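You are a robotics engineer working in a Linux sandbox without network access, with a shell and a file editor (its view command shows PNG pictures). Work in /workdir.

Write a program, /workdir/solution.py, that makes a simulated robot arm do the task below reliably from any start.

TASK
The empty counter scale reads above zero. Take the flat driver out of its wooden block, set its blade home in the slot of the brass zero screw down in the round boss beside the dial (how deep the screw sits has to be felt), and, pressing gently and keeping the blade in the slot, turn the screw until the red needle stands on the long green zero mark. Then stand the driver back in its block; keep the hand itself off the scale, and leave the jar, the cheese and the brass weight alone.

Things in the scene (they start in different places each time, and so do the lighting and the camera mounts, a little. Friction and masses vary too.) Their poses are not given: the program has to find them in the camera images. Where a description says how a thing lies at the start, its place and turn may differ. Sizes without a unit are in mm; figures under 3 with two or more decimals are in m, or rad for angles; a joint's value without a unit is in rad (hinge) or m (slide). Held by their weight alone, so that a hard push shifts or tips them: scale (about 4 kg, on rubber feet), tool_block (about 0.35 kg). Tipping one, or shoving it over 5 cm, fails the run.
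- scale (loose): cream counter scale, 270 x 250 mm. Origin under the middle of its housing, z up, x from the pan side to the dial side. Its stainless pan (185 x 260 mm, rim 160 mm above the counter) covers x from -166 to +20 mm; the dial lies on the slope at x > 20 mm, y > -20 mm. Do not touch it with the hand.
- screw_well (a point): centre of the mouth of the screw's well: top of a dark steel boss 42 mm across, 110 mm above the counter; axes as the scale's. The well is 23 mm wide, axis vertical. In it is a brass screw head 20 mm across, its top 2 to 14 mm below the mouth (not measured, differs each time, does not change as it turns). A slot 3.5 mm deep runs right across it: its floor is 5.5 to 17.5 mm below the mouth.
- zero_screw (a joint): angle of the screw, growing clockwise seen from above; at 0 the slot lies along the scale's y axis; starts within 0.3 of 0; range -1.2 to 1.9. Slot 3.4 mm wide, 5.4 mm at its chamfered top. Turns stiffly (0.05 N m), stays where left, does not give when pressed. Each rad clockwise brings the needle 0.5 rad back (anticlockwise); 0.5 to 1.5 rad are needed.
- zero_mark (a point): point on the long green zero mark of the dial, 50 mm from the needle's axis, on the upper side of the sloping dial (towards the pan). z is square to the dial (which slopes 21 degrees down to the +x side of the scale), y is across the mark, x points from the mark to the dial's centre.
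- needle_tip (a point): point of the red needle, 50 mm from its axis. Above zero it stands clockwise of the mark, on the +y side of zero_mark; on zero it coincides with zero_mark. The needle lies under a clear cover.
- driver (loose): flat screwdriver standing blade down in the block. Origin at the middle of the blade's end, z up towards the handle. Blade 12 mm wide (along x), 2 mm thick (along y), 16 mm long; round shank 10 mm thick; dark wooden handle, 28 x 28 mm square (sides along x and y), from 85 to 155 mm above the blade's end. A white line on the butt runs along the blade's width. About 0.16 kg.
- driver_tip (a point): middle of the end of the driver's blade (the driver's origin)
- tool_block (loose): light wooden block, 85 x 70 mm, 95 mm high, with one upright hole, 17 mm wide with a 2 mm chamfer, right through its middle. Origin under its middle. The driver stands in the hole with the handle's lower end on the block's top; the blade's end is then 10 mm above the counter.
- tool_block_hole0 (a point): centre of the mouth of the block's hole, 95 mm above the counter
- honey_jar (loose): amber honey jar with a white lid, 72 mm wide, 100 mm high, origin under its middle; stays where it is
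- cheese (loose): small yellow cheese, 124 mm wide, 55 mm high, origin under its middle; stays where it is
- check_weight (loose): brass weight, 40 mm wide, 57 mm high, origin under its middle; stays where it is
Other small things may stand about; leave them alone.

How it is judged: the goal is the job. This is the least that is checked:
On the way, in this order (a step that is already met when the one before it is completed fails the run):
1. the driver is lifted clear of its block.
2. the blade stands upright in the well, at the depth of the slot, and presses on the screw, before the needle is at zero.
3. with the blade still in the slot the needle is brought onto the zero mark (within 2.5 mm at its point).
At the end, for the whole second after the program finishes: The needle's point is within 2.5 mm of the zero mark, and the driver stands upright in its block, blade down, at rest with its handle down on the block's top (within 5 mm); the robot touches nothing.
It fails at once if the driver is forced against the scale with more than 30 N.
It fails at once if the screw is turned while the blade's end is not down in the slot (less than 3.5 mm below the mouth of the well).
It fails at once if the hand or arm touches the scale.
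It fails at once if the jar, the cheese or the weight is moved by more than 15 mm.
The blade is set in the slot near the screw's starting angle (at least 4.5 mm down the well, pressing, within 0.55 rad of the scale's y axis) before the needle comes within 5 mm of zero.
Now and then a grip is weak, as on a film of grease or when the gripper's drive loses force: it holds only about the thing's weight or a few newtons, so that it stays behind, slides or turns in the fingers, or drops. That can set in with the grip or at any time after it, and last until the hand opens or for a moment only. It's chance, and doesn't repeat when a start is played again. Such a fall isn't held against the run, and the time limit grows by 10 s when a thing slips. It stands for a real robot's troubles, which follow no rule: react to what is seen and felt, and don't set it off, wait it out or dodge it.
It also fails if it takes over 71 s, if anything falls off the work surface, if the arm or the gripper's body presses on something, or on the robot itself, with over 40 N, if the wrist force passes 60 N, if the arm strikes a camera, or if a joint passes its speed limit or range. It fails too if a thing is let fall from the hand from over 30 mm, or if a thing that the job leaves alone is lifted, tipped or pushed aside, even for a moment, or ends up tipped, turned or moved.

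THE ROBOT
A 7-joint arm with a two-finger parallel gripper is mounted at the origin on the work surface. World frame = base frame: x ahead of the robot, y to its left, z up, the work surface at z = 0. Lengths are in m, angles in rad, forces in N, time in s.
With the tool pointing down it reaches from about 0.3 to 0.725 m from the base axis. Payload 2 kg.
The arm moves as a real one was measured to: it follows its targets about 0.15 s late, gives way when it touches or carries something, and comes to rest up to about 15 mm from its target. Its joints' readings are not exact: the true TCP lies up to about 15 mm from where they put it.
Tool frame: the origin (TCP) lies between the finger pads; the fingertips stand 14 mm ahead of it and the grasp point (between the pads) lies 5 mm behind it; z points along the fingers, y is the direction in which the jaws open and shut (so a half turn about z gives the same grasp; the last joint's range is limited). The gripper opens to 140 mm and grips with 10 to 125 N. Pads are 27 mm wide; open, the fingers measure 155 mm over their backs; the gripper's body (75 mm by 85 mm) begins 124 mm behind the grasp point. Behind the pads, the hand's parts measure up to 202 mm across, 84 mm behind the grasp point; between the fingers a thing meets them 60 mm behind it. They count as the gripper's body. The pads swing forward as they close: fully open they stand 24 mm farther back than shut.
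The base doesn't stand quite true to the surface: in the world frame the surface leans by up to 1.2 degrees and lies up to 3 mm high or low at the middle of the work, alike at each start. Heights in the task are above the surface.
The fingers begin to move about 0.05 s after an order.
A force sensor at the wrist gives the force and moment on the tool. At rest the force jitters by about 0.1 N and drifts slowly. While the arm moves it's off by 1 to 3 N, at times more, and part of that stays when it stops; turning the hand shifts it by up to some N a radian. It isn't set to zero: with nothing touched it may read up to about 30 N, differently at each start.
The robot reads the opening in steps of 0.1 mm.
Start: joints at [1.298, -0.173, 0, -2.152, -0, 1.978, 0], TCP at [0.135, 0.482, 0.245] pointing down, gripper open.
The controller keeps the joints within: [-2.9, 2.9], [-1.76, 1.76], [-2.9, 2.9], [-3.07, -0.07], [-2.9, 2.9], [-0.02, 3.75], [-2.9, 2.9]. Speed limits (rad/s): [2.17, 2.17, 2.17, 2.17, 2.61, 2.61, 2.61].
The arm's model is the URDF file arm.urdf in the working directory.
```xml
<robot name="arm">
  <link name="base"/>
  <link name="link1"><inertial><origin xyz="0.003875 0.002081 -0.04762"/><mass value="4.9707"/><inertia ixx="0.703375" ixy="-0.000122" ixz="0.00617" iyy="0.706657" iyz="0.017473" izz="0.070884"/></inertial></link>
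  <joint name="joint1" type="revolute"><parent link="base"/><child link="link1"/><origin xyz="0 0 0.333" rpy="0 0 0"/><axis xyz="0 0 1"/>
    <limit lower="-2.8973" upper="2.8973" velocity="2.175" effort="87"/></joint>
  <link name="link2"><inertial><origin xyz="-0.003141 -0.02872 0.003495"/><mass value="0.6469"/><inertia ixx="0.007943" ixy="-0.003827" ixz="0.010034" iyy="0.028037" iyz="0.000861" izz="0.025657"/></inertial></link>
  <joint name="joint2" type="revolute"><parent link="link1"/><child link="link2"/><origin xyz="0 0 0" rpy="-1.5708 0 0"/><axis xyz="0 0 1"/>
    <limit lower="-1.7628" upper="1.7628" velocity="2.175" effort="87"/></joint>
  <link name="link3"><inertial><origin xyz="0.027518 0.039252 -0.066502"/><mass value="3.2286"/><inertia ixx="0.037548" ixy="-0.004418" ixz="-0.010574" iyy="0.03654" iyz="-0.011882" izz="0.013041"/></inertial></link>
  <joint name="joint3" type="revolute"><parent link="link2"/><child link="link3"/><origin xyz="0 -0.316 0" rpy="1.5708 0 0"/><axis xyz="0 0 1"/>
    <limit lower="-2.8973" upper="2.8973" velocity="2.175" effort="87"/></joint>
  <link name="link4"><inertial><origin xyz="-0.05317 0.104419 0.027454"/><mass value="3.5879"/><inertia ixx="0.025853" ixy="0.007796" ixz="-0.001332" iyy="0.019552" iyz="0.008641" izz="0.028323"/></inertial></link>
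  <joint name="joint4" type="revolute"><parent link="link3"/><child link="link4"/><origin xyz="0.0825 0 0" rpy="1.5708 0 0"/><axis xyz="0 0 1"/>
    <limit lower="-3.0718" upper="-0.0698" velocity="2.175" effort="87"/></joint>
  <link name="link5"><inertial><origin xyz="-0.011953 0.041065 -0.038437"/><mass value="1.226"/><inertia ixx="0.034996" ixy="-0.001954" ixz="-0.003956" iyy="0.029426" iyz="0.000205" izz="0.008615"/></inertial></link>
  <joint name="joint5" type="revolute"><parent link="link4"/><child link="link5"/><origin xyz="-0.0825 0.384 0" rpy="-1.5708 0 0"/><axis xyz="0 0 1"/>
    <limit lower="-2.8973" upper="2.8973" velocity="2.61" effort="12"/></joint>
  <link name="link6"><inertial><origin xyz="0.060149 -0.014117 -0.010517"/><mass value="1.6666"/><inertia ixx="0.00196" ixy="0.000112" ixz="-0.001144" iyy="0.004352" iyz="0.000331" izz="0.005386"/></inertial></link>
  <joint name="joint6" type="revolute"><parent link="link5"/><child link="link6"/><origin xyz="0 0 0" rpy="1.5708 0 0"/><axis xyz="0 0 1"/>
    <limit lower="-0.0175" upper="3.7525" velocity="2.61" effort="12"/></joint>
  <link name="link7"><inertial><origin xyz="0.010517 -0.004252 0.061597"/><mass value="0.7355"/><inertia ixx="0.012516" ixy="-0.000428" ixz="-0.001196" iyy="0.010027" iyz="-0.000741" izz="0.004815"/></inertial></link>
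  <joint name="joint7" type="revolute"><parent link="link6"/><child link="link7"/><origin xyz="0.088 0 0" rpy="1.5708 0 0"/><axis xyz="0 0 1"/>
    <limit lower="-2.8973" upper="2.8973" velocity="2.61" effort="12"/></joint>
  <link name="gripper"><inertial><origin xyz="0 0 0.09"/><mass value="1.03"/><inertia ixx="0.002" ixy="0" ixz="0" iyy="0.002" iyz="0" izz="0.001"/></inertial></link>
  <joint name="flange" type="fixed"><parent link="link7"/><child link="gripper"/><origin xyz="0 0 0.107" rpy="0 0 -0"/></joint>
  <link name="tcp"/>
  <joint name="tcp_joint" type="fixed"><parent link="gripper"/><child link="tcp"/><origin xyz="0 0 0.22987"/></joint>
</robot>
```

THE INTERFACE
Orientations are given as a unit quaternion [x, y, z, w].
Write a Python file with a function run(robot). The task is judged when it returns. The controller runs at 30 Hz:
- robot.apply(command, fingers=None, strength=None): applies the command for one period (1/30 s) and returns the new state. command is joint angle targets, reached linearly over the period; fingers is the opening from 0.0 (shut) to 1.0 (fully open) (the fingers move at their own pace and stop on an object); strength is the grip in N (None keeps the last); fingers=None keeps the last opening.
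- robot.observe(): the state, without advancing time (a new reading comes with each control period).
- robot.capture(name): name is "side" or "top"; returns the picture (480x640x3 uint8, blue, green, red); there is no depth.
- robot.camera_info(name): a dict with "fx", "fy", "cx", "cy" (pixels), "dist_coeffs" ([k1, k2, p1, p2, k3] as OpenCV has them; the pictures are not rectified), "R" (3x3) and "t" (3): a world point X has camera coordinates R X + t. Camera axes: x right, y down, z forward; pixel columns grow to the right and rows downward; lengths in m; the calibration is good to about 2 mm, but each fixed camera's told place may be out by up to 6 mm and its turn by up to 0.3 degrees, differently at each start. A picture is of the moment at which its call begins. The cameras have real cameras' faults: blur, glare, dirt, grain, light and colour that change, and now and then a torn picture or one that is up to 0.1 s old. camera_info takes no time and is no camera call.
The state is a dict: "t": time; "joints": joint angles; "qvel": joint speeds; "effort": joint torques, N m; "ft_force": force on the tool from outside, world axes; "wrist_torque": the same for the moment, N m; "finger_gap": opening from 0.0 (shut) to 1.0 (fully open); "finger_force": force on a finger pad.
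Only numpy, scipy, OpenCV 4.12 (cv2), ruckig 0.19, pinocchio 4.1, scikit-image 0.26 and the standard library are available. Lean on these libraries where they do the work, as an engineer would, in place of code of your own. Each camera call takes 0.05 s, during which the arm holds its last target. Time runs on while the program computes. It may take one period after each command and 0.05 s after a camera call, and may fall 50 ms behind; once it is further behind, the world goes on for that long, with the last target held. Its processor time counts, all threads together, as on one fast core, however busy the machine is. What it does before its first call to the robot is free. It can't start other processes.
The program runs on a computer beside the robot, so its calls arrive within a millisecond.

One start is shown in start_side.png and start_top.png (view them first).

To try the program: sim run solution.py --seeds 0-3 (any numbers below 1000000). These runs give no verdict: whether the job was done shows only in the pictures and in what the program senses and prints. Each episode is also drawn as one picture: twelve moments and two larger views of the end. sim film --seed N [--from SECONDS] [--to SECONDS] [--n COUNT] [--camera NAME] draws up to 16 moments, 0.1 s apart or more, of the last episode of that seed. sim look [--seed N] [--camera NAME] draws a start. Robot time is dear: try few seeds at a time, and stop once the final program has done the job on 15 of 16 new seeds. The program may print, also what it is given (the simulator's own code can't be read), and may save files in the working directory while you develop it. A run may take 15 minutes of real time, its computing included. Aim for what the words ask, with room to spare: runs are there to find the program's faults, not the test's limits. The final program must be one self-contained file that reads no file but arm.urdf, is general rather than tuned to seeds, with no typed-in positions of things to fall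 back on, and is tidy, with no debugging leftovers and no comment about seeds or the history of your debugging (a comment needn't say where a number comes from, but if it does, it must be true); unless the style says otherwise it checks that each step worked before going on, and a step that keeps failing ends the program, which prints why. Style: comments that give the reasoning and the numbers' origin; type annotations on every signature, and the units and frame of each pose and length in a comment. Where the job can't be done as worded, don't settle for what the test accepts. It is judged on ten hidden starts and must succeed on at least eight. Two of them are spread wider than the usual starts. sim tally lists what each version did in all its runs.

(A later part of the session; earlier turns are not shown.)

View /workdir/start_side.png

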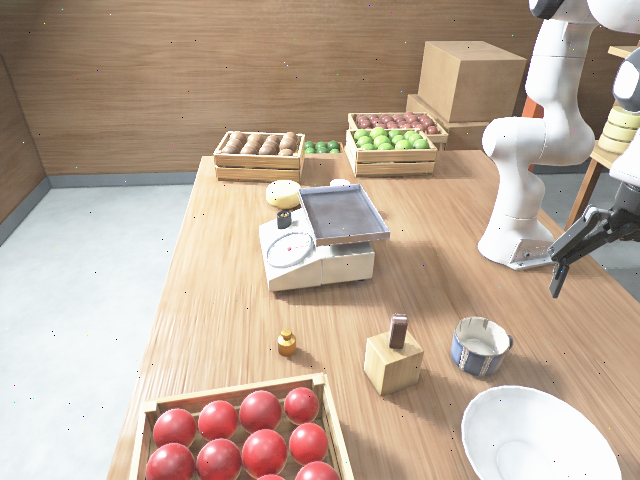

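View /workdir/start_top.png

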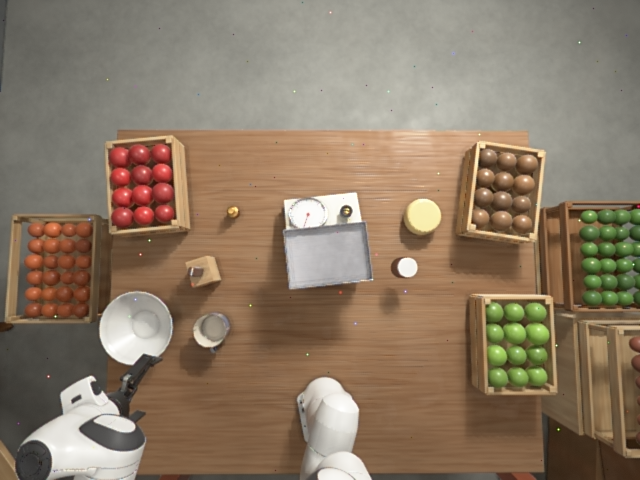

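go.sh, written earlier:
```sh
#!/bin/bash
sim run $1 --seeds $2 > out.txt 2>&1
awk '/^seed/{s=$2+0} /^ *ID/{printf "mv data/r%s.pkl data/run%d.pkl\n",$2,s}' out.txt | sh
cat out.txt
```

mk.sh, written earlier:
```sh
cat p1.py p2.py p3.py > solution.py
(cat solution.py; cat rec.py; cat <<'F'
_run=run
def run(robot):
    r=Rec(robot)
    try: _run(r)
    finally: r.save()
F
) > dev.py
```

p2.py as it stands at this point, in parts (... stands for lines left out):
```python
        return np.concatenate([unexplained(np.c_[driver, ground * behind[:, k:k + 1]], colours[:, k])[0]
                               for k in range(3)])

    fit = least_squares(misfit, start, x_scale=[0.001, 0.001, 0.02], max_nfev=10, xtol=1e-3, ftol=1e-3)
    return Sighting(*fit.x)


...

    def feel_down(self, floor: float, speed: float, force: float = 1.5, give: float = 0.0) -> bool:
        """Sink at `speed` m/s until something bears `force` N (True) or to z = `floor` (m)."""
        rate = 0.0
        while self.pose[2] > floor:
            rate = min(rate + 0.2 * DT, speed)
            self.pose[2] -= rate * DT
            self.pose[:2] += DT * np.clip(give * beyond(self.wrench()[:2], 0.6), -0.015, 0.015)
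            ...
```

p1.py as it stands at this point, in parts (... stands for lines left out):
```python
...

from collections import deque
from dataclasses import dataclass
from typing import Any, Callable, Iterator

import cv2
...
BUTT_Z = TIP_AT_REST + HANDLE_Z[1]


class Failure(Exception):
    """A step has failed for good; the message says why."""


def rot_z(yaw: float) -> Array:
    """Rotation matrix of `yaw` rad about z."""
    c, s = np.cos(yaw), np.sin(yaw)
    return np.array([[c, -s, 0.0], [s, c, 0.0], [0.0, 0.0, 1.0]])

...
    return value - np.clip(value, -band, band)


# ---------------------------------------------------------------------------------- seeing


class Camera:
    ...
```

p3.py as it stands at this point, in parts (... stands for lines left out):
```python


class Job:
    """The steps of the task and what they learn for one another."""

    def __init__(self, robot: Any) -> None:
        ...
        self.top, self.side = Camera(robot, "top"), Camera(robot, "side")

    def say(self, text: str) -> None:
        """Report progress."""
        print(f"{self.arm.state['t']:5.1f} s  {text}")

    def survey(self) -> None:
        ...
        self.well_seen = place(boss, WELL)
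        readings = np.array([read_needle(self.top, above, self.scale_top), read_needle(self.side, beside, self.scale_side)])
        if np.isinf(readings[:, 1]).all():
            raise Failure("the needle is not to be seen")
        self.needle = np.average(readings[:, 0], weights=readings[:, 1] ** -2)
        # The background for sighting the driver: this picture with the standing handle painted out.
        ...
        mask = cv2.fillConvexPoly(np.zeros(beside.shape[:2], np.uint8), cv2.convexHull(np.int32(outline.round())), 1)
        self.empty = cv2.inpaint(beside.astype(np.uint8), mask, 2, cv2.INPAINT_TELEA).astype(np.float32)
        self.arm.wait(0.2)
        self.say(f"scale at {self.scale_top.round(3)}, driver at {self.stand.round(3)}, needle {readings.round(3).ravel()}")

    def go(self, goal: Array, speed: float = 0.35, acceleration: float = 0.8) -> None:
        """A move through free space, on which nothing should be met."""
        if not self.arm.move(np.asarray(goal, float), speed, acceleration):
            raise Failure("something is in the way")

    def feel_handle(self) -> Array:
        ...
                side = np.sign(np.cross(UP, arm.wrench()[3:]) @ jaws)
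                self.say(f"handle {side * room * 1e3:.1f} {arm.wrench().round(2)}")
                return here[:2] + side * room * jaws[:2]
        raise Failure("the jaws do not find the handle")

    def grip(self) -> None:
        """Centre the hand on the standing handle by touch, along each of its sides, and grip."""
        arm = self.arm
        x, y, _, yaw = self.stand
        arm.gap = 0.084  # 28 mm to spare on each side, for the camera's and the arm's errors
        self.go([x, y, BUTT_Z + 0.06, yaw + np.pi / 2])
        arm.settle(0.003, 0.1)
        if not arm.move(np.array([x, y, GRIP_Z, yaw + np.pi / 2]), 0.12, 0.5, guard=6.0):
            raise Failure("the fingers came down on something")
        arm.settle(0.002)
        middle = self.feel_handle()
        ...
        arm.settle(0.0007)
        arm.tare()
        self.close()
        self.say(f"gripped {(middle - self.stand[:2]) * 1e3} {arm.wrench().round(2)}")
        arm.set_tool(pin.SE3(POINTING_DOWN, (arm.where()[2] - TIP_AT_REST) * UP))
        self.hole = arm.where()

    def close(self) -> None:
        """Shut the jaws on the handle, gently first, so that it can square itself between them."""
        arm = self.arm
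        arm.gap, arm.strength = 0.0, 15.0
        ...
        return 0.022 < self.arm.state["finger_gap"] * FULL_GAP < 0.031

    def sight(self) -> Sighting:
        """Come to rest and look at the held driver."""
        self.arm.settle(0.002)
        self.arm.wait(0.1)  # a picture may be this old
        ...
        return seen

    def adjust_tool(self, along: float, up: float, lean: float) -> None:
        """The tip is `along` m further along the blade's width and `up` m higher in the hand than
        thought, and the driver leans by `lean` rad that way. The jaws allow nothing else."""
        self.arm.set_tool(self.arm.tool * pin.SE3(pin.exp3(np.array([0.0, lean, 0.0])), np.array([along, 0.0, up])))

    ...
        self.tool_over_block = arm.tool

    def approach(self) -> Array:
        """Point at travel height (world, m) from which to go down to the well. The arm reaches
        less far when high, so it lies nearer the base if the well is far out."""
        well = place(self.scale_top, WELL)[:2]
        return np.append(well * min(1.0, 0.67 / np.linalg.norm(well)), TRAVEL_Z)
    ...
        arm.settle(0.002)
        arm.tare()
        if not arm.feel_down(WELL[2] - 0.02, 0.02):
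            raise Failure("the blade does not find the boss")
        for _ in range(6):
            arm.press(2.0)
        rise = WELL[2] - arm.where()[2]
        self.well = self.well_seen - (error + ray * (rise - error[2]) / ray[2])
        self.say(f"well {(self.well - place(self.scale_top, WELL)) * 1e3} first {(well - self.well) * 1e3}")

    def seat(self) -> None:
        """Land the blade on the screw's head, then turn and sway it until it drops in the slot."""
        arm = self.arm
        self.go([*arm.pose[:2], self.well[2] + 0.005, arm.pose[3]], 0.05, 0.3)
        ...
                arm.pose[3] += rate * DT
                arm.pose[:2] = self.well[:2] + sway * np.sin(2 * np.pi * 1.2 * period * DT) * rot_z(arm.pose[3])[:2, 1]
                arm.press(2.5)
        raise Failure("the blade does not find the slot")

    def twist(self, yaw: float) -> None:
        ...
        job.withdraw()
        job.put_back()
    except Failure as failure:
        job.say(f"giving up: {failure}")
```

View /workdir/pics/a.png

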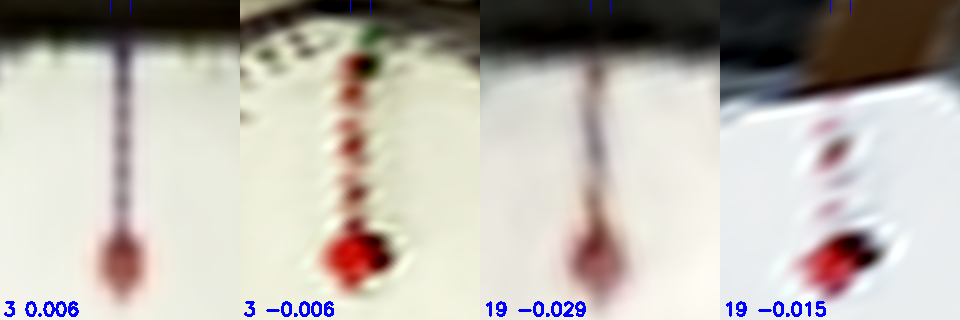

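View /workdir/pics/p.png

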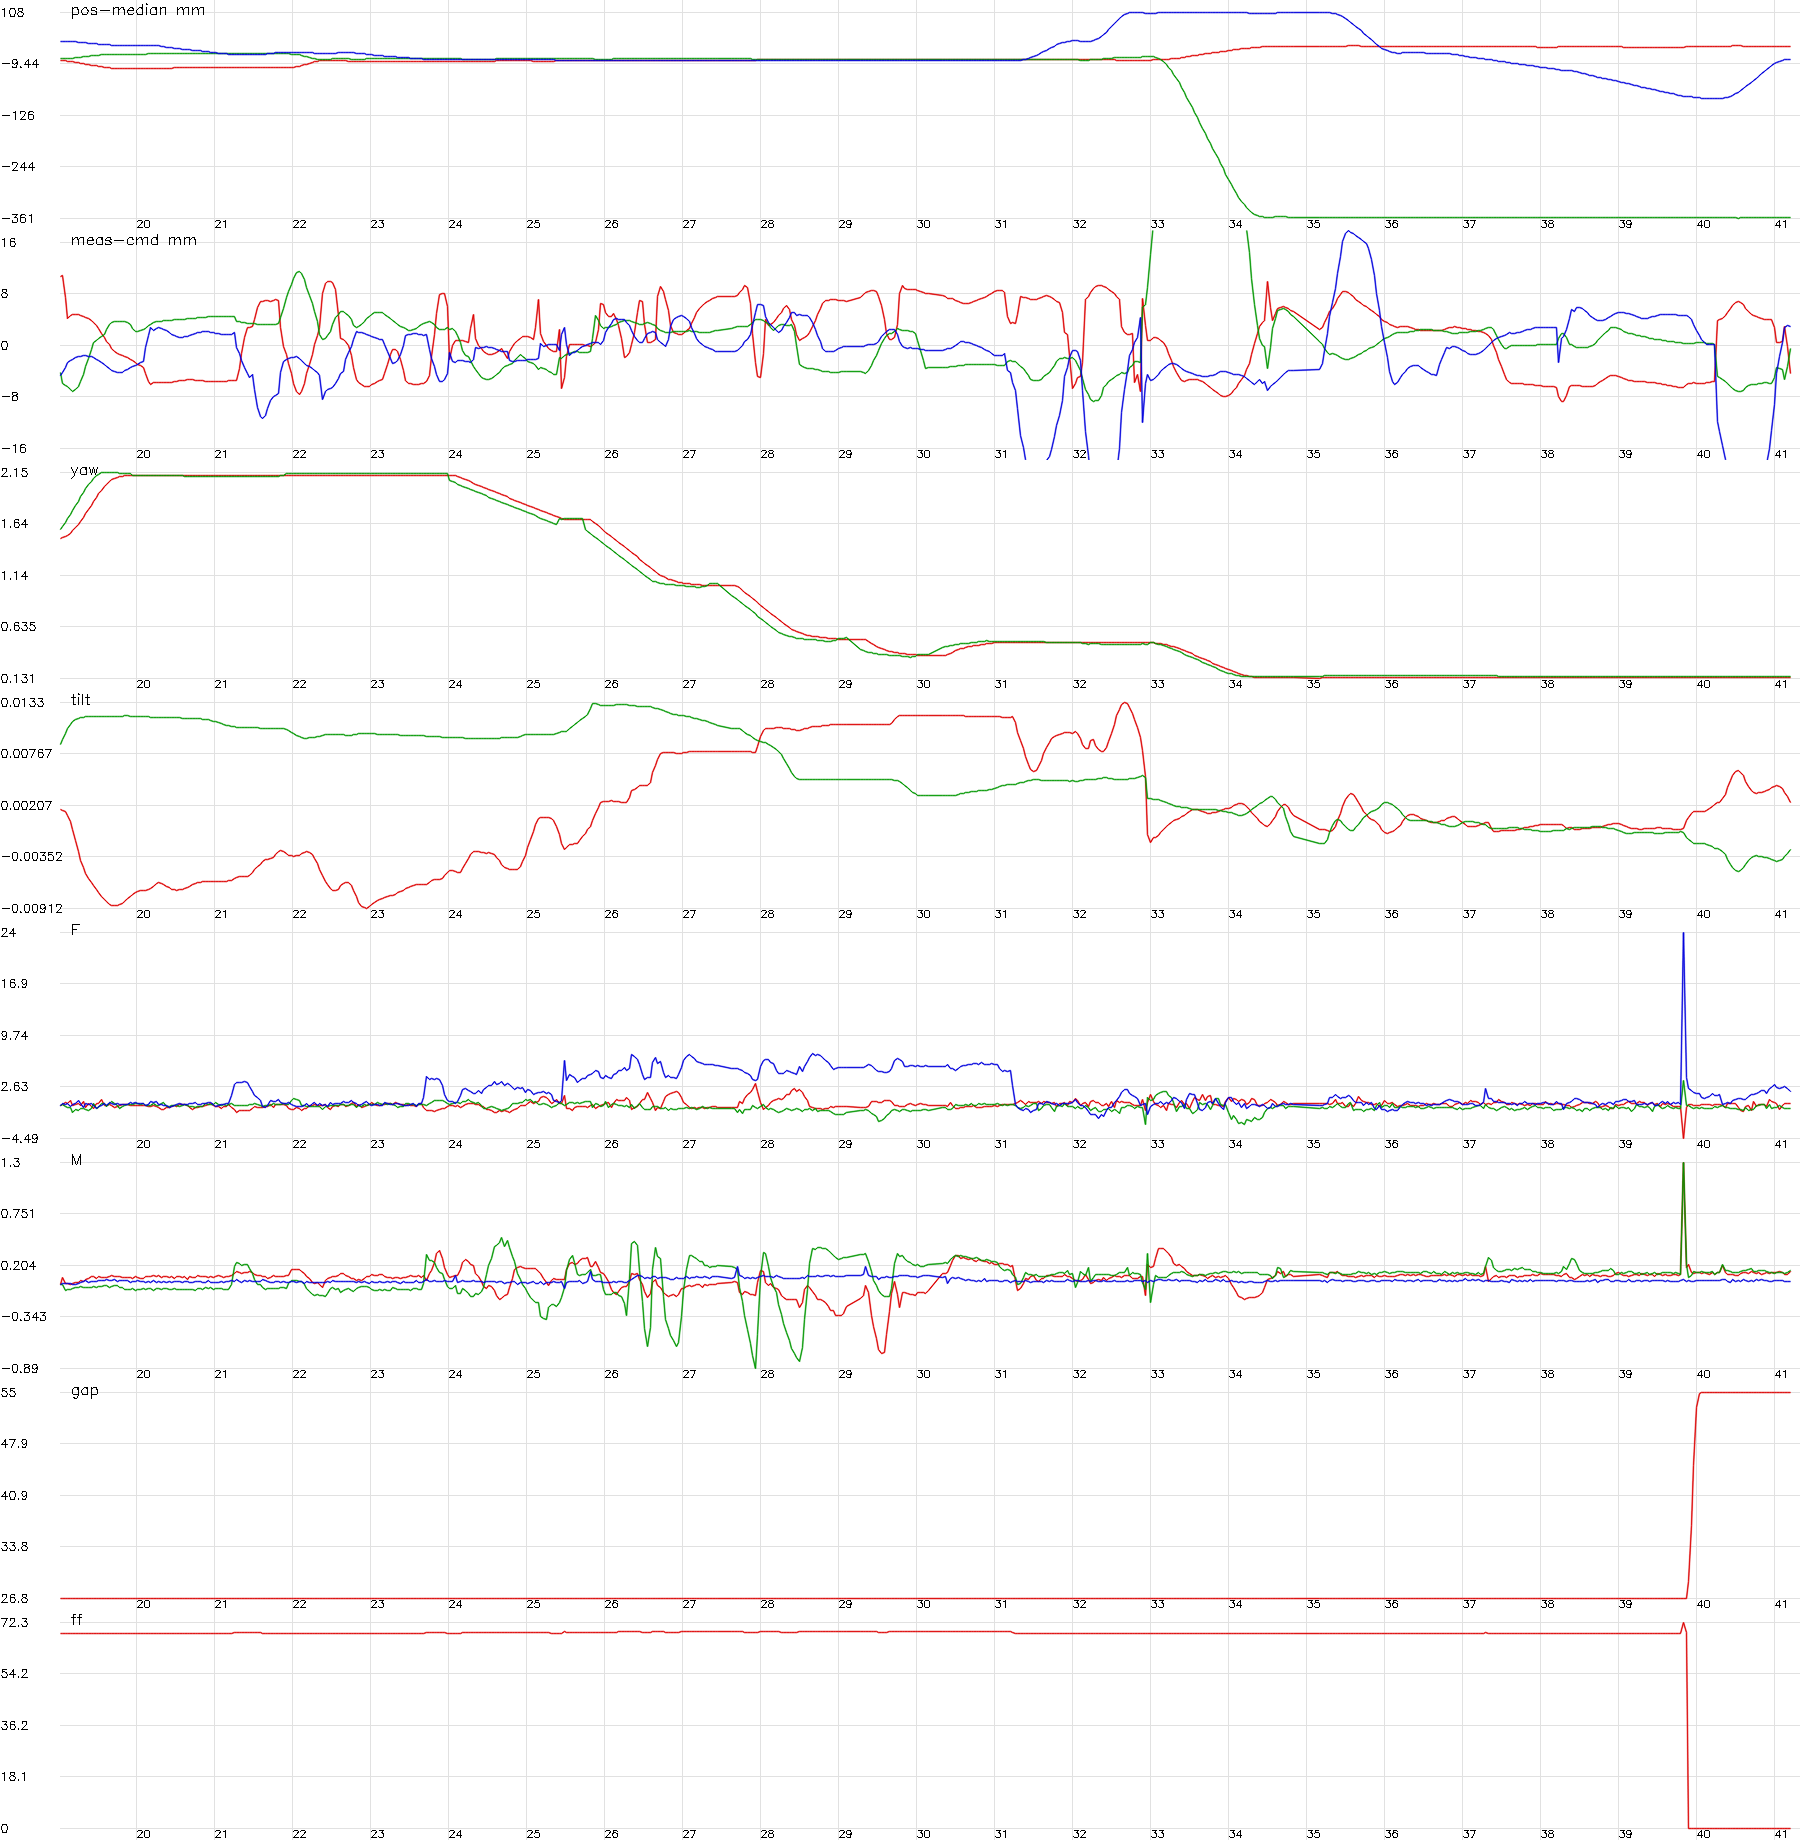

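```bash
cd /workdir; export OMP_NUM_THREADS=1 OPENBLAS_NUM_THREADS=1; python3 - <<'E'
s=open('p2.py').read()
s=s.replace('''    fit = least_squares(misfit, start, x_scale=[0.001, 0.001, 0.02], max_nfev=10, xtol=1e-3, ftol=1e-3)
    return Sighting(*fit.x)''','''    fit = least_squares(lambda change: misfit(start + change), np.zeros(3),
                        x_scale=[0.002, 0.002, 0.03], max_nfev=12, ftol=1e-4)
    print("score %.2f" % score)  #DBG
    return Sighting(*map(float, start + fit.x))''')
s=s.replace('''            rate = min(rate + 0.2 * DT, speed)
''','''            rate = min(rate + 0.2 * DT, speed)
''').replace("        rate = 0.0\n        while","        rate = self.sinking\n        while")
s=s.replace("        rate = self.sinking\n","        rate = (self.frame(self.plan[-2]).translation[2] - self.pose[2]) / DT\n").replace("rate = min(rate + 0.2 * DT, speed)","rate += np.clip(speed - rate, -0.2 * DT, 0.2 * DT)")
open('p2.py','w').write(s)
s=open('p1.py').read()
s=s.replace('''class Failure(Exception):
    """A step has failed for good; the message says why."""
''','''class Failure(Exception):
    """A step has failed for good; the message says why."""


class Setback(Failure):
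    """A step has failed in a way that another try may mend."""
''').replace("from typing import Any, Callable, Iterator","from typing import Any, Iterator")
open('p1.py','w').write(s)
E
cat > p3.py <<'E'


# ---------------------------------------------------------------------------------- the job

GRIP_Z = BUTT_Z - 0.031  # TCP height at which the fingertips reach 45 mm down the 70 mm handle
GRIP_FORCE = 70.0
TRAVEL_Z = 0.200  # of the tip: 40 mm over the pan, the highest thing on the counter
HOVER_Z = WELL[2] + 0.025  # of the tip: clear of the boss in the side camera's view
SLOT_DEPTH = 0.0035
# Light while searching, so that the chamfer cannot turn the screw; firmer once in the slot.
SEARCH_FORCE, TURN_FORCE = 2.5, 5.0
PLAY = 0.19  # half of the turn, measured, from the blade's dropping in to its driving the screw
NEEDLE_TOLERANCE = 0.025  # 1.25 mm at its point, half of what is allowed
LAST_RETRY = 48.0  # s: another go at the screw and the way home must fit in the time allowed


class Job:
    """The steps of the task and what they learn for one another."""

    def __init__(self, robot: Any) -> None:
        self.arm = Arm(robot)
        self.top, self.side = Camera(robot, "top"), Camera(robot, "side")
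        self.aside = self.arm.pose.copy()  # a pose of the TCP that blocks neither camera's view
        self.bare_hand = self.arm.tool
        self.slot: float | None = None  # yaw of the slot in the arm's world, once it was felt
        self.zeros: list[tuple[float, float]] = []  # (slot's yaw at zero, standard error), rad

    def say(self, text: str) -> None:
        """Report progress."""
        print(f"{self.arm.state['t']:5.1f} s  {text}")

    def go(self, goal: list[float] | Array, speed: float = 0.35, acceleration: float = 0.8) -> None:
        """Move to the pose `goal` through free space (m/s, m/s^2)."""
        if not self.arm.move(np.array(goal), speed, acceleration):
            raise Failure("something is in the way")

    def rise(self, height: float, speed: float = 0.1) -> None:
        """Move straight up to z = `height` (m) at `speed` m/s."""
        x, y, z, yaw = self.arm.pose
        self.go([x, y, max(z, height), yaw], speed, 0.3)

    # ---- looking

    def survey(self) -> None:
        """Find the scale, the driver and the needle while the arm is out of the way."""
        above, beside = self.top.picture(), self.side.picture()
        self.scale_top = find_scale(self.top, above)
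        self.stand = find_driver(self.top, above, self.scale_top)  # tip's pose, top camera's world
        # Each camera is off in its own way, so each gets its own pose of the scale.
        edges = join(housing_edges(), boss_edges(self.side, self.scale_top))
        rough = fit_edges(self.side, beside, edges, self.scale_top, 0.026)
        self.scale_side = fit_edges(self.side, beside, edges, rough, 0.002)
        edges = boss_edges(self.side, self.scale_side)
        boss = fit_edges(self.side, beside, edges, self.scale_side, 0.002, turn=False)
        self.well_seen = place(boss, WELL)  # side camera's world, m
        self.needle, error = agree([read_needle(self.top, above, self.scale_top),
                                    read_needle(self.side, beside, self.scale_side)])
        if np.isinf(error):
            raise Failure("the needle is not to be seen")
        # The background for sighting the driver is this picture with the handle painted out.
        self.stand_seen = self.stand + np.append(rough[:3] - self.scale_top[:3], 0.0)
        outline = self.side.project(place(self.stand_seen, prism(0.021, 0.021, HANDLE_Z[0], BUTT_Z)))
        mask = np.zeros(beside.shape[:2], np.uint8)
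        cv2.fillConvexPoly(mask, cv2.convexHull(np.int32(outline.round())), 1)
        self.empty = cv2.inpaint(np.uint8(beside), mask, 2, cv2.INPAINT_TELEA).astype(np.float32)
        self.first_picture = beside
        self.arm.wait(0.2)
        self.say(f"scale at {self.scale_top.round(3)}, driver at {self.stand.round(3)}, "
                 f"needle {self.needle:.2f} rad above zero")

    def sight(self) -> Sighting | None:
        """Come to rest and look at the held driver."""
        self.arm.settle(0.002)
        self.arm.wait(0.1)  # a picture may be this old
        self.check_held()
        seen = sight_driver(self.side, self.side.picture(), self.empty, self.arm.frame())
        self.say(f"{seen and np.round([seen.right*1e3, seen.up*1e3, seen.lean],3)} {self.arm.wrench(6).round(2)}")  #DBG
        return seen

    # ---- the grip

    def feel_handle(self) -> Array:
        """Close the jaws slowly until one meets the handle; return where its middle lies on the
        jaws' line (x, y in the arm's world, m)."""
        arm = self.arm
        arm.wait(0.2)
        arm.tare()
        here = arm.where()
        jaws = rot_z(here[3])[:, 1]
        while arm.gap > 0.018:
            arm.gap -= 0.045 * DT
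            arm.send()
            if arm.state["finger_force"] > 0.03:
                gap = arm.state["finger_gap"] * FULL_GAP
                arm.gap = gap + 0.006
                arm.send()
                # Half a newton shows better as a moment about the wrist than as a force.
                side = np.sign(np.cross(UP, arm.wrench()[3:]) @ jaws)
                self.say(f"handle {side * (gap / 2 - HANDLE_HALF) * 1e3:.1f} {arm.wrench().round(2)}")  #DBG
                return here[:2] + side * max(gap / 2 - HANDLE_HALF, 0.0) * jaws[:2]
        raise Setback("the jaws do not find the handle")

    def centre_hand(self) -> None:
        """Put the open jaws about the standing handle and centre them by touch, along each of its
        sides in turn: a sideways push of 2 N would tip the block."""
        arm = self.arm
        x, y, _, yaw = self.stand
        arm.gap = 0.084  # 28 mm to spare on each side, for the camera's and the arm's errors
        self.go([x, y, BUTT_Z + 0.07, yaw + np.pi / 2])
        arm.settle(0.003, 0.1)
        if not arm.move(np.array([x, y, GRIP_Z, yaw + np.pi / 2]), 0.12, 0.5, guard=6.0):
            raise Setback("the fingers came down on something")
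        for gap in (0.076, 0.040):
            arm.settle(0.0015)
            middle = self.feel_handle()
            arm.gap = max(arm.gap, gap)
            self.go([*middle, GRIP_Z, yaw], 0.05, 0.2)
        arm.settle(0.0007)
        self.say(f"gripped {(middle - self.stand[:2]) * 1e3}")  #DBG

    def close(self) -> None:
        """Shut the jaws on the handle, gently first, so that it can square itself between them."""
        arm = self.arm
        arm.gap, arm.strength = 0.0, 15.0
        arm.wait(0.3)
        arm.strength = GRIP_FORCE
        arm.wait(0.2)

    def check_held(self) -> None:
        """The jaws shut if the driver has dropped out of them."""
        if self.arm.state["finger_gap"] * FULL_GAP < 0.018:
            raise Dropped("the driver is no longer in the hand")

    def firm(self) -> bool:
        """Whether the jaws bear on the handle's flats with about the force asked for."""
        state = self.arm.state
        return 0.022 < state["finger_gap"] * FULL_GAP < 0.030 and state["finger_force"] > GRIP_FORCE / 2

    def adjust_tool(self, along: float, up: float, lean: float) -> None:
        """The tip is `along` m further along the blade's width and `up` m higher in the hand than
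        thought, and the driver leans by `lean` rad that way. The jaws allow nothing else."""
        change = pin.SE3(pin.exp3(np.array([0.0, lean, 0.0])), np.array([along, 0.0, up]))
        self.arm.set_tool(self.arm.tool * change)

    def regrip(self, support: float) -> None:
        """Take a fresh hold while the blade stands on something at z = `support` (arm's world, m).
        The jaws open just enough to let go, and so still keep the driver from toppling."""
        arm = self.arm
        self.say("the grip is slipping: taking a fresh hold")
        arm.let_be()
        arm.gap = 2 * HANDLE_HALF + 0.007
        arm.wait(0.2)
        self.adjust_tool(0.0, support - arm.where()[2], 0.0)
        slid = arm.tool.translation[2] - (GRIP_Z - TIP_AT_REST)
        if abs(slid) > 0.008:
            self.go(arm.pose - slid * np.eye(4)[2], 0.1, 0.5)
            self.adjust_tool(0.0, slid, 0.0)
        self.close()
        self.check_held()

    def take(self) -> None:
        """Grip the standing driver, draw it straight out of its block, and check that it came."""
        arm = self.arm
        arm.tare()  #DBG
        self.close()
        if not self.firm():
            raise Setback("the jaws have no firm hold of the handle")
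        arm.set_tool(pin.SE3(POINTING_DOWN, (arm.where()[2] - TIP_AT_REST) * UP))
        self.hole = arm.where()  # pose of the tip at rest in the block, arm's world
        self.go([*self.hole[:2], TRAVEL_Z, self.hole[3]], 0.15, 0.3)
        self.tool_at_block, self.seen_at_block = arm.tool, self.sight()
        self.say("the driver is out of its block")

    # ---- the screw

    def gate(self) -> Array:
        """Point at travel height (world, m) from which to go down to the well. The arm reaches
        less far when high, so it lies nearer the base if the well is far out."""
        well = place(self.scale_top, WELL)[:2]
        return np.append(well * min(1.0, 0.67 / np.linalg.norm(well)), TRAVEL_Z)

    def find_well(self, attempt: int) -> None:
        """Find the tip in the hand, and the mouth of the well in the arm's world."""
        arm = self.arm
        right = self.side.rightward(self.well_seen)
        away = np.cross(UP, right)
        # The top camera is off here about as much as it proved to be at the block.
        guess = place(self.scale_top, WELL) + np.append(self.hole[:2] - self.stand[:2], 0.0)
        # A later attempt looks against another background and touches another spot.
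        hover = guess + (HOVER_Z - WELL[2]) * UP - 0.008 * attempt * right
        face_on = np.arctan2(-right[1], -right[0])
        if arm.pose[2] > TRAVEL_Z - 0.01:
            self.go([*self.gate(), face_on])
        if not arm.move(np.append(hover, face_on), 0.12, 0.5, guard=5.0):
            self.adjust_tool(0.0, WELL[2] - arm.pose[2], 0.0)
            raise Setback("the driver has slid down and met the boss early")
        broad, tip = self.sight(), arm.where()[:3]
        self.go([*hover, face_on + np.pi / 2])
        narrow = self.sight()
        if broad is None or narrow is None:
            raise Setback("the driver is not to be seen over the well")
        # Edge on, the jaws keep the driver on the hand's axis, so what is off is the arm or the
        # camera. What is off besides when face on is the driver's seat in the hand.
        self.adjust_tool(narrow.right - broad.right, 0.0, narrow.lean - broad.lean)
        # That puts the well on a line in the arm's world: the camera's line of sight through it.
        on_line = self.well_seen - narrow.right * right - narrow.up * UP
        ray = tip - self.side.position
        guess += (0.0, 0.012, -0.012)[attempt % 3] * away
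        well = on_line + ray * ((guess - on_line) @ away) / (ray @ away)
        # Touching the boss's rim gives its height, and so the place on that line. There the rim
        # runs along the line of sight, so the blade can hardly miss it.
        rim = well + (BOSS_RADIUS + WELL_RADIUS) / 2 * right
        self.rise(rim[2] + 0.014)
        self.go([*rim[:2], rim[2] + 0.014, self.sweep()[0]], 0.1, 0.3)
        arm.settle(0.002)
        arm.tare()
        if not arm.feel_down(rim[2] - 0.015, 0.02):
            raise Setback("the blade does not find the boss")
        for _ in range(6):
            arm.press(2.0)
        self.well = on_line + ray * (arm.where()[2] - on_line[2]) / ray[2]
        self.say(f"well {(self.well - place(self.scale_top, WELL)) * 1e3} first {(well - self.well) * 1e3}")  #DBG
        self.rise(self.well[2] + 0.005, 0.05)

    def sweep(self) -> tuple[float, float]:
        """Yaws (rad) between which the blade is turned to find the slot. The first is so far off
        that the blade lands on the head: only a drop from there tells that it is in the slot."""
        if self.slot is not None:
            return self.slot + 0.45, self.slot - 0.2
        across = (self.scale_top[3] + self.scale_side[3]) / 2 + np.pi / 2
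        return across + 0.65, across - 0.35  # the screw starts within 0.3 rad of that axis

    def seat(self) -> None:
        """Land the blade on the screw's head, then turn and sway it until it drops in the slot."""
        arm = self.arm
        first, last = self.sweep()
        self.go([*self.well[:2], self.well[2] + 0.004, first], 0.05, 0.2)
        arm.settle(0.0007)
        arm.tare()
        landed = arm.feel_down(self.well[2] - 0.020, 0.015)
        for _ in range(8):
            arm.press(SEARCH_FORCE)
        head = arm.where()[2]
        if not landed or head < self.well[2] - 0.019:
            self.regrip(head)
            raise Setback("the blade sinks deeper than the screw can lie")
        if head > self.well[2] - 0.0008:
            raise Setback("the blade came down on the boss, not in the well")
        periods = round((first - last) / 0.3 / DT)  # 0.3 rad/s leaves it time to drop
        for yaws, sway in ((np.linspace(first, last, periods), 0.0015),
                           (np.linspace(last, first, periods), 0.0035)):
            for period, yaw in enumerate(yaws):
                swing = sway * np.sin(2 * np.pi * 1.2 * period * DT)  # across the blade, at 1.2 Hz
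                arm.pose[:2], arm.pose[3] = self.well[:2] + swing * rot_z(yaw)[:2, 1], yaw
                arm.press(SEARCH_FORCE)
                if head - arm.where()[2] > 0.6 * SLOT_DEPTH:
                    self.bed_in(head, np.sign(yaws[-1] - yaws[0]))
                    return
        raise Setback("the blade does not find the slot")

    def bed_in(self, head: float, way: float) -> None:
        """Press the blade home; check that it stands a slot's depth below `head` (z, m). `way` is
        the sign of the turn with which it was found."""
        arm = self.arm
        arm.pose[:2] = arm.where()[:2]
        for _ in range(12):
            arm.press(TURN_FORCE, 0.004)
        self.floor, yaw = arm.where()[2:]
        if head - self.floor > SLOT_DEPTH + 0.002:
            self.regrip(head)
            raise Setback("the blade seemed to sink deeper than the slot")
        self.say(f"the blade is in the slot, {(self.well[2] - self.floor) * 1e3:.1f} mm down the well")
        self.say(f"seated {(head - self.floor) * 1e3:.1f} {(arm.where()[:2] - self.well[:2]) * 1e3} {yaw + way * PLAY - self.needle / GEAR:.3f}")  #DBG
        if self.slot is None:
            self.slot = yaw + way * PLAY
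            self.zeros = [(self.slot - self.needle / GEAR, 0.1)]

    def twist(self, yaw: float) -> None:
        """Turn the seated blade to `yaw` (rad), pressing gently and following the screw sideways.
        The slot's floor does not give, so a hand that sinks is sliding down the handle."""
        arm = self.arm
        rest, regrips = 6, 0
        while rest:
            left = yaw - arm.pose[3]
            rest -= abs(left) < 1e-6
            arm.pose[3] += np.sign(left) * min(abs(left), DT * np.clip(4 * abs(left), 0.1, 0.6))
            arm.press(TURN_FORCE, 0.004)
            _, _, height, blade = arm.where()
            if height > self.floor + 0.0015:
                raise Setback("the blade is climbing out of the slot")
            if height < self.floor - 0.002 or not self.firm():
                regrips += 1
                if regrips > 2:
                    raise Setback("the driver keeps slipping")
                self.regrip(self.floor)
            else:
                self.slot = float(np.clip(self.slot, blade - PLAY, blade + PLAY))

    def note_needle(self, camera: Camera, scale: Array) -> None:
        """Read the needle, and note at which yaw of the slot that puts zero."""
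        angle, error = read_needle(camera, camera.picture(), scale)
        self.zeros.append((self.slot - angle / GEAR, error / GEAR))
        self.say(f"{camera.name} needle {angle:.3f} +- {error:.3f} zero {self.zeros[-1][0]:.3f}")  #DBG

    def needle_now(self) -> float:
        """The needle's angle above zero (rad) by all readings so far. Those taken on the way count
        too, which matters because the pan hides more of the needle as it nears zero."""
        return (self.slot - agree(self.zeros)[0]) * GEAR

    def turn(self) -> None:
        """Turn the screw in stages, each aimed by the readings before it, so as not to overshoot."""
        start = self.needle_now()
        stages = [left for left in (start / 2, 0.08) if 0.05 < left < start - 0.05] + [0.0] * 3
        for left in stages:
            turn = (self.needle_now() - left) / GEAR
            before = self.slot
            self.twist(self.slot - turn - np.sign(turn) * PLAY)
            self.note_needle(self.side, self.scale_side)
            (expected, spread), (zero, error) = agree(self.zeros[:-1]), self.zeros[-1]
            if turn > 0.25 and abs(zero - expected + turn) < 0.06 and max(error, spread) < 0.11:
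                self.zeros.pop()
                self.needle, self.slot = self.needle_now() + GEAR * (before - self.slot), None
                raise Setback("the needle does not follow the blade")
            if left == 0.0 and abs(self.needle_now()) < NEEDLE_TOLERANCE / 2:
                break
        self.twist(self.slot)  # off the slot's walls, so that lifting out does not drag the screw

    def zero_needle(self) -> None:
        """Bring the needle to zero, and carry the driver to above its block."""
        arm = self.arm
        why = "the needle will not come to zero"
        for attempt in range(4):
            if arm.state["t"] > LAST_RETRY:
                break
            try:
                self.find_well(attempt)
                self.seat()
                self.turn()
            except Setback as setback:
                why = str(setback)
                self.say(why)
                self.leave_well()
                continue
            self.leave_well()
            self.carry_home()
            self.note_needle(self.top, self.scale_top)  # the arm hid the dial from it until now
            self.say(f"the needle stands {self.needle_now() * 50:+.1f} mm from the mark")
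            if abs(self.needle_now()) < NEEDLE_TOLERANCE * 1.3:
                return
        self.carry_home()
        self.put_back()
        raise Failure(why)

    # ---- the way home

    def leave_well(self) -> None:
        """Lift the blade straight up, clear of the boss."""
        self.arm.let_be()
        self.rise(max(HOVER_Z, self.arm.pose[2] + 0.005), 0.08)

    def carry_home(self) -> None:
        """Carry the driver over the pan to above its hole."""
        arm = self.arm
        if arm.pose[2] < TRAVEL_Z - 0.01:
            self.go([*self.gate(), arm.pose[3]], 0.2, 0.5)
        self.go([*self.hole[:2], TRAVEL_Z, self.hole[3]])
        arm.settle(0.003)

    def aim_at_hole(self) -> Array:
        """Pose (arm's world) at which the tip is over the hole. Any change in how the driver looks
        here since it came out of the block is a shift in the hand."""
        arm = self.arm
        now, then = self.sight(), self.seen_at_block
        if now is not None and then is not None:
            facing = rot_z(self.hole[3])[:, 0] @ self.side.rightward(arm.pose[:3])
            gain = facing / max(facing ** 2, 0.2)  # an edge-on view tells nothing of it
            self.adjust_tool(gain * (now.right - then.right), now.up - then.up, gain * (now.lean - then.lean))
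        return self.hole

    def put_back(self) -> None:
        """Lower the driver into its hole, feeling around for it if need be, and let go."""
        arm = self.arm
        x, y, _, yaw = self.aim_at_hole()
        # Blade and chamfer allow about 5 mm, so rings 7 mm apart leave no gaps.
        misses = [np.zeros(3), *arc(np.zeros(3), 0.007, 0.0, 2 * np.pi, 6)[0],
                  *arc(np.zeros(3), 0.014, 0.0, 2 * np.pi, 10)[0]]
        clear = BLOCK_TOP + 0.010
        for miss in misses:
            self.go([x + miss[0], y + miss[1], clear, yaw], 0.15, 0.5)
            arm.settle(0.0015)
            arm.tare()
            if not arm.feel_down(BLOCK_TOP - BLADE_LENGTH - 0.012, 0.025, 2.5, 0.006):
                break
            self.say("the blade has missed the hole")
            self.check_held()
            clear = max(arm.pose[2], BLOCK_TOP) + 0.004
            self.rise(clear, 0.05)
        else:
            raise Failure("the blade does not find the block's hole")
        # The shank is in. Yield sideways so as not to lever the block, and land the handle softly.
        if not arm.feel_down(TIP_AT_REST + 0.009, 0.05, 4.0, 0.006):
            arm.feel_down(TIP_AT_REST - 0.010, 0.015, 2.5, 0.006)
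        self.say(f"down at {(arm.where() - self.hole)*1e3} {arm.wrench().round(2)}")  #DBG
        self.release()

    def release(self) -> None:
        """Open the jaws and lift the empty hand clear of the standing handle."""
        arm = self.arm
        arm.gap = 0.060
        arm.wait(0.3)
        arm.set_tool(self.bare_hand)
        self.rise(BUTT_Z + 0.07, 0.15)

    def check_standing(self) -> None:
        """The handle should look to the side camera as it did at first."""
        self.arm.wait(0.2)
        corners = self.side.project(place(self.stand_seen, prism(0.016, 0.016, 0.100, 0.150)))
        (left, top), (right, bottom) = corners.min(0).astype(int), corners.max(0).astype(int) + 1
        now = self.side.picture()[top - 2:bottom + 2, left - 3:right + 3]
        likeness = cv2.matchTemplate(now, self.first_picture[top:bottom, left:right], cv2.TM_CCOEFF_NORMED).max()
        self.say(f"likeness {likeness:.2f}")  #DBG
        if likeness < 0.5:
            raise Failure("the driver does not seem to stand in its block")

    def start_over(self) -> None:
        """Take the empty hand out of the cameras' way."""
        self.release()
        self.go([*self.arm.pose[:2], 0.28, self.arm.pose[3]])
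        self.go([0.40, 0.25, 0.28, self.aside[3]])
        self.go(self.aside)
        self.arm.wait(0.2)


def run(robot: Any) -> None:
    """Do the job; if a step keeps failing, stop and say why."""
    job = Job(robot)
    try:
        for tries_left in (2, 1, 0):
            job.survey()
            try:
                job.centre_hand()
                job.take()
                break
            except (Setback, Dropped) as setback:
                if not tries_left:
                    raise
                job.say(str(setback))
                job.start_over()
        job.zero_needle()
        job.put_back()
        job.check_standing()
        job.say("done")
    except Failure as failure:
        job.say(f"giving up: {failure}")
E
python3 - <<'E'
s=open('p1.py').read()
s=s.replace('''def rot_z(''','''class Dropped(Failure):
    """The driver has left the hand."""


def rot_z(''',1).replace('''# ---------------------------------------------------------------------------------- seeing
''','''def agree(readings: list[tuple[float, float]]) -> tuple[float, float]:
    """Weighted mean and standard error of (value, standard error) pairs, without the outliers."""
    values, errors = np.array(readings).T
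    if np.isinf(errors).all():
        return 0.0, np.inf
    weights = errors ** -2.0
    median = np.quantile(values, 0.5, weights=weights, method="inverted_cdf")
    weights[abs(values - median) > 5 * errors] = 0.0
    return float(np.average(values, weights=weights)), float(weights.sum() ** -0.5)


# ---------------------------------------------------------------------------------- seeing
''')
open('p1.py','w').write(s)
E
sh mk.sh; python3 -c "import numpy;print(numpy.__version__)"; ./go.sh dev.py 5,11,13,14,15,16
```

```text
2.3.5
seed 5: ran (57.7 s, 0.35 s of it while the program computed)
  peaks (forces smoothed over 0.04 s; joint_speed as a share of its limit): {'wrist_N': 3.97, 'joint_speed': 0.62}
  printed:
      0.8 s  scale at [ 0.499  0.077  0.    -0.119], driver at [ 0.435  0.29   0.01  -0.163], needle 0.31 rad above zero
      5.2 s  handle -5.0 [ 1.3   0.51  0.61  0.11 -0.29  0.  ]
      8.4 s  handle -0.3 [-0.05 -1.52  0.66 -0.64 -0.03  0.04]
      8.7 s  gripped [ 5.14968818 -0.6573933 ]
    score 0.86
     11.4 s  [ 5.758 -7.141  0.008] [-0.03 -0.24 -2.06 -0.04 -0.02 -0.  ]
     11.4 s  the driver is out of its block
    score 0.84
     14.2 s  [-2.731 -9.429  0.018] [-0.34 -0.19 -1.63 -0.04  0.04  0.02]
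    score 0.79
     16.4 s  [ -3.394 -10.28    0.017] [-1.02 -0.18 -1.94 -0.05 -0.05  0.17]
     19.0 s  well [ 0.53234505 -8.98459787  1.87007364] first [0.63083216 8.34724382 5.23166511]
     24.4 s  the blade is in the slot, 15.5 mm down the well
     24.4 s  seated 3.4 [0.88215507 0.05160544] 0.583
     26.2 s  side needle 0.000 +- inf zero 0.892
     27.2 s  side needle 0.056 +- 0.028 zero 0.628
     28.2 s  side needle -0.010 +- 0.026 zero 0.632
     32.6 s  top needle 0.049 +- 0.010 zero 0.515
     32.6 s  the needle stands +1.8 mm from the mark
    score 0.84
     35.5 s  [ -3.777 -10.525   0.019] [ 0.93  0.1   0.15 -0.05  0.1  -0.06]
    score 0.82
     37.6 s  [ -3.493 -10.555   0.017] [ 0.1   0.07  0.18 -0.04  0.03  0.09]
     39.8 s  well [ 0.52779172 -9.16882938  2.03291627] first [-0.23229807 -3.43716307 -2.15220871]
     43.6 s  the blade is in the slot, 15.7 mm down the well
     43.6 s  seated 3.4 [ 0.61104679 -1.39113252] 0.017
     45.1 s  side needle -0.051 +- 0.023 zero 0.642
     49.5 s  top needle 0.001 +- 0.011 zero 0.537
     49.5 s  the needle stands -0.2 mm from the mark
    score 0.87
     50.0 s  [ 5.416e+00 -7.495e+00  2.000e-03] [ 0.42 -0.24  0.04  0.02  0.04 -0.16]
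     54.5 s  down at [ 0.25047035  0.21268102 -0.31276728 -0.08042076] [-0.44 -0.36  2.79 -0.08  0.21  0.  ]
     56.2 s  likeness 0.93
     56.2 s  done
    ID 810492
seed 11: ran (41.65 s, 0.57 s of it while the program computed)
  peaks (forces smoothed over 0.04 s; joint_speed as a share of its limit): {'wrist_N': 9.37, 'joint_speed': 0.57}
  printed:
      0.9 s  scale at [ 0.45   0.045  0.    -0.23 ], driver at [ 0.335  0.422  0.01  -0.458], needle 0.43 rad above zero
      4.6 s  handle -13.3 [ 0.33 -0.04  0.43 -0.01 -0.14 -0.01]
      7.7 s  handle 3.3 [-0.02  0.05  0.02  0.01 -0.04 -0.  ]
      8.2 s  gripped [13.63232268 -2.80096583]
    score 0.56
     10.9 s  [ 4.123 -5.361  0.006] [ 0.04 -0.11 -2.23 -0.01 -0.01 -0.  ]
     10.9 s  the driver is out of its block
    score 0.87
     14.2 s  [-8.522 -7.664  0.016] [-0.17  0.02 -1.69 -0.08  0.02  0.02]
    score 0.57
     16.3 s  [-6.557 -7.193 -0.009] [ 0.39 -0.49 -2.06 -0.16 -0.11  0.  ]
     18.9 s  well [ 8.62579247 -6.97961337  2.34907819] first [0.510509   3.84223548 2.29937941]
     23.5 s  the blade is in the slot, 14.4 mm down the well
     23.5 s  seated 4.0 [-0.58382162  1.01977815] 0.433
     25.5 s  side needle 0.269 +- 0.011 zero 0.324
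     26.9 s  side needle 0.077 +- 0.009 zero 0.332
     27.9 s  side needle -0.006 +- 0.016 zero 0.340
     33.6 s  top needle 0.004 +- 0.010 zero 0.319
     33.6 s  the needle stands -0.0 mm from the mark
    score 0.57
     34.2 s  [ 6.343  3.931 -0.023] [-0.61  0.41 -0.01  0.01  0.05  0.01]
     38.3 s  down at [0.22344084 0.08908699 8.68873761 0.34128643] [-1.22 -2.32  8.05 -0.9   0.66  0.08]
     40.1 s  likeness 0.98
     40.1 s  done
    ID 733286
seed 13: ran (42.38 s, 0.27 s of it while the program computed)
  peaks (forces smoothed over 0.04 s; joint_speed as a share of its limit): {'wrist_N': 3.83, 'joint_speed': 0.57}
  printed:
      0.7 s  scale at [ 0.648 -0.004  0.    -0.127], driver at [ 0.52  -0.273  0.01  -0.139], needle 0.27 rad above zero
      6.3 s  handle 4.3 [-0.83  0.28 -0.08  0.01  0.17  0.01]
      9.2 s  handle -9.3 [-0.23 -2.87  1.37 -0.9   0.13  0.04]
     10.6 s  gripped [-5.40418932 -9.18313402]
    score 0.92
     13.2 s  [-2.478 -2.08  -0.012] [-0.07 -0.23 -2.02 -0.03  0.   -0.  ]
     13.2 s  the driver is out of its block
    score 0.91
     15.8 s  [ 1.300e-02 -6.739e+00 -4.000e-03] [-0.01 -0.12 -2.12 -0.06 -0.03 -0.  ]
    score 0.89
     17.9 s  [-1.828e+00 -6.757e+00  4.000e-03] [-0.75 -0.94 -2.16 -0.19 -0.21  0.28]
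     20.5 s  well [ -6.71707118 -18.28508363  -1.30251132] first [-0.40331448  9.01222244  5.0841592 ]
     25.9 s  the blade is in the slot, 11.9 mm down the well
     25.9 s  seated 3.6 [ 0.82150468 -0.29815278] 0.621
     27.6 s  side needle 0.160 +- 0.012 zero 0.562
     28.7 s  side needle 0.070 +- 0.013 zero 0.580
     29.7 s  side needle 0.001 +- 0.013 zero 0.564
     33.9 s  top needle 0.005 +- 0.018 zero 0.558
     33.9 s  the needle stands -0.0 mm from the mark
    score 0.93
     34.4 s  [-5.306 -2.046  0.018] [ 0.39  1.2   0.01  0.13  0.33 -0.41]
     39.1 s  down at [ 0.19912389 -0.65206208  0.18760535  0.03531119] [-0.52  0.42  3.09  0.12  0.19  0.  ]
     40.9 s  likeness 0.84
     40.9 s  done
    ID 670354
seed 14: ran (51.2 s, 0.48 s of it while the program computed)
  peaks (forces smoothed over 0.04 s; joint_speed as a share of its limit): {'wrist_N': 4.46, 'joint_speed': 0.57}
  printed:
      0.8 s  scale at [0.547 0.058 0.    0.174], driver at [0.596 0.379 0.01  0.337], needle 0.54 rad above zero
      5.9 s  handle -0.1 [-0.32 -0.26  1.11 -0.01  0.03  0.02]
      8.6 s  handle -10.0 [ 0.94 -1.89  1.09 -0.63 -0.33  0.02]
      9.4 s  gripped [ 3.97388247 -8.97441468]
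    score 0.85
     12.1 s  [  2.238 -10.748  -0.022] [ 0.11  0.1  -1.77 -0.    0.01  0.  ]
     12.1 s  the driver is out of its block
    score 0.89
     15.2 s  [-7.947 -8.922  0.011] [ 0.14 -0.11 -1.1   0.02  0.05  0.  ]
    score 0.86
     17.3 s  [-7.278 -9.99   0.012] [ 0.31 -0.04 -1.33 -0.   -0.06  0.05]
     20.0 s  well [  0.95534489 -15.27695756   1.62259225] first [-0.06080589  6.18545041  3.83145711]
     23.8 s  the blade is in the slot, 15.6 mm down the well
     23.8 s  seated 2.8 [-0.23994703  0.97303596] 0.929
     23.9 s  the grip is slipping: taking a fresh hold
     26.7 s  side needle 0.296 +- 0.012 zero 0.873
     28.2 s  side needle 0.088 +- 0.011 zero 0.855
     29.3 s  side needle 0.004 +- 0.014 zero 0.854
     34.0 s  top needle 0.041 +- 0.014 zero 0.778
     34.0 s  the needle stands +0.4 mm from the mark
    score 0.84
     34.5 s  [  2.121 -10.088  -0.02 ] [-0.14 -0.09  0.15 -0.05  0.13 -0.09]
     37.2 s  the blade has missed the hole
     38.9 s  the blade has missed the hole
     40.2 s  the blade has missed the hole
     41.4 s  the blade has missed the hole
     42.7 s  the blade has missed the hole
     44.0 s  the blade has missed the hole
     47.8 s  down at [ 3.41800481 -5.8769833   0.13650878  0.09173267] [-0.67  0.41  2.9   0.21  0.4   0.  ]
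     49.6 s  likeness 0.97
     49.6 s  done
    ID 592591
seed 15: ran (49.85 s, 0.43 s of it while the program computed)
  peaks (forces smoothed over 0.04 s; joint_speed as a share of its limit): {'wrist_N': 4.67, 'joint_speed': 0.58}
  printed:
      0.6 s  scale at [ 0.519 -0.04   0.    -0.236], driver at [0.415 0.262 0.01  0.156], needle 0.39 rad above zero
      5.0 s  handle -3.5 [ 1.08  0.28  0.31  0.11 -0.19  0.01]
      7.9 s  handle 6.2 [ 0.39 -0.55 -0.03  0.01 -0.05 -0.01]
      8.5 s  gripped [3.02971596 7.11613013]
    score 0.88
     11.2 s  [ 9.048 -7.233 -0.017] [-0.5   0.81 -1.82  0.22  0.06  0.  ]
     11.2 s  the driver is out of its block
    score 0.88
     14.3 s  [ 4.340e-01 -9.574e+00 -2.000e-03] [-0.37  0.59 -1.68  0.24  0.09 -0.01]
    score 0.87
     16.5 s  [ -2.034 -11.621   0.015] [-0.53  1.28 -1.85  0.18  0.06  0.05]
     19.6 s  the blade does not find the boss
    score 0.82
     22.5 s  [ -2.794 -11.476   0.019] [ 0.62 -0.6  -0.07  0.12  0.11 -0.06]
    score 0.88
     24.6 s  [-1.822e+00 -1.237e+01  9.000e-03] [ 0.04  0.09 -0.21  0.02  0.03  0.01]
     27.2 s  well [ -2.58469428 -13.96044257   2.86751506] first [0.57956963 9.07586698 4.89941534]
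     32.2 s  the blade is in the slot, 11.6 mm down the well
     32.2 s  seated 3.4 [0.07630659 0.00640685] 0.325
     34.2 s  side needle 0.215 +- 0.010 zero 0.283
     35.4 s  side needle 0.083 +- 0.010 zero 0.275
     36.5 s  side needle 0.003 +- 0.012 zero 0.270
     41.2 s  top needle -0.039 +- 0.011 zero 0.354
     41.2 s  the needle stands -0.5 mm from the mark
    score 0.88
     41.6 s  [ 7.681 -7.613 -0.012] [ 0.65 -0.34  0.3   0.07  0.07 -0.06]
     46.3 s  down at [ 0.36688202 -0.04070993 -0.44254889 -0.40033652] [-0.74  0.03  3.93 -0.14  0.28 -0.01]
     48.1 s  likeness 0.73
     48.1 s  done
    ID 390872
seed 16: ran (52.08 s, 0.37 s of it while the program computed)
  peaks (forces smoothed over 0.04 s; joint_speed as a share of its limit): {'wrist_N': 5.5, 'joint_speed': 0.58}
  printed:
      0.7 s  scale at [ 0.65   0.091  0.    -0.092], driver at [ 0.5   -0.386  0.01  -0.057], needle 0.58 rad above zero
      6.9 s  handle -1.2 [ 0.43 -0.17  0.22 -0.   -0.08  0.03]
     10.1 s  handle -0.3 [ 0.01 -1.8  -0.19 -0.69 -0.   -0.01]
     10.5 s  gripped [ 2.40140248 -0.28736869]
    score 0.93
     13.2 s  [-8.294 -1.112  0.029] [-0.04 -0.15 -1.8  -0.03  0.    0.  ]
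     13.2 s  the driver is out of its block
    score 0.94
     16.3 s  [-0.127 -1.3   -0.011] [ 0.08 -0.27 -1.4  -0.06 -0.04  0.01]
    score 0.96
     18.4 s  [-4.377 -0.831  0.005] [ 1.   -0.69 -1.5  -0.1  -0.29 -0.  ]
     20.9 s  well [ 7.75513901 -3.08042224 -3.00692563] first [-0.27275253  2.99180454  1.76026853]
     22.8 s  the blade came down on the boss, not in the well
    score 0.94
     25.8 s  [-4.288e+00 -1.238e+00  2.000e-03] [-0.95  0.19 -0.07 -0.    0.35  0.04]
    score 0.96
     27.9 s  [-4.497 -1.869  0.005] [ 0.2  -0.24 -0.13 -0.07  0.06  0.03]
     30.0 s  well [ 7.84575525 -4.81487888 -2.98570831] first [ 0.70512181 -7.22655416 -4.25525855]
     33.9 s  the blade is in the slot, 10.0 mm down the well
     33.9 s  seated 3.3 [ 0.08119985 -0.49431545] 0.439
     36.2 s  side needle 0.392 +- 0.009 zero 0.236
     38.0 s  side needle 0.077 +- 0.013 zero 0.245
     39.0 s  side needle -0.005 +- 0.012 zero 0.250
     43.8 s  top needle -0.025 +- 0.012 zero 0.289
     43.8 s  the needle stands -0.4 mm from the mark
    score 0.94
     44.4 s  [-11.333  -1.25    0.023] [-1.05  0.28 -0.33  0.04  0.4   0.04]
     48.9 s  down at [ 0.41101191  0.05489269 -0.04854169  0.12242066] [-0.65  0.21  3.12  0.18  0.17 -0.01]
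     50.6 s  likeness 0.94
     50.6 s  done
    ID 141195
seed 5 drawn, picture: /workdir/pics/film_33_5.png
seed 11 drawn, picture: /workdir/pics/film_33_11.png
seed 13 drawn, picture: /workdir/pics/film_33_13.png
seed 14 drawn, picture: /workdir/pics/film_33_14.png
seed 15 drawn, picture: /workdir/pics/film_33_15.png
seed 16 drawn, picture: /workdir/pics/film_33_16.png
6 run
```

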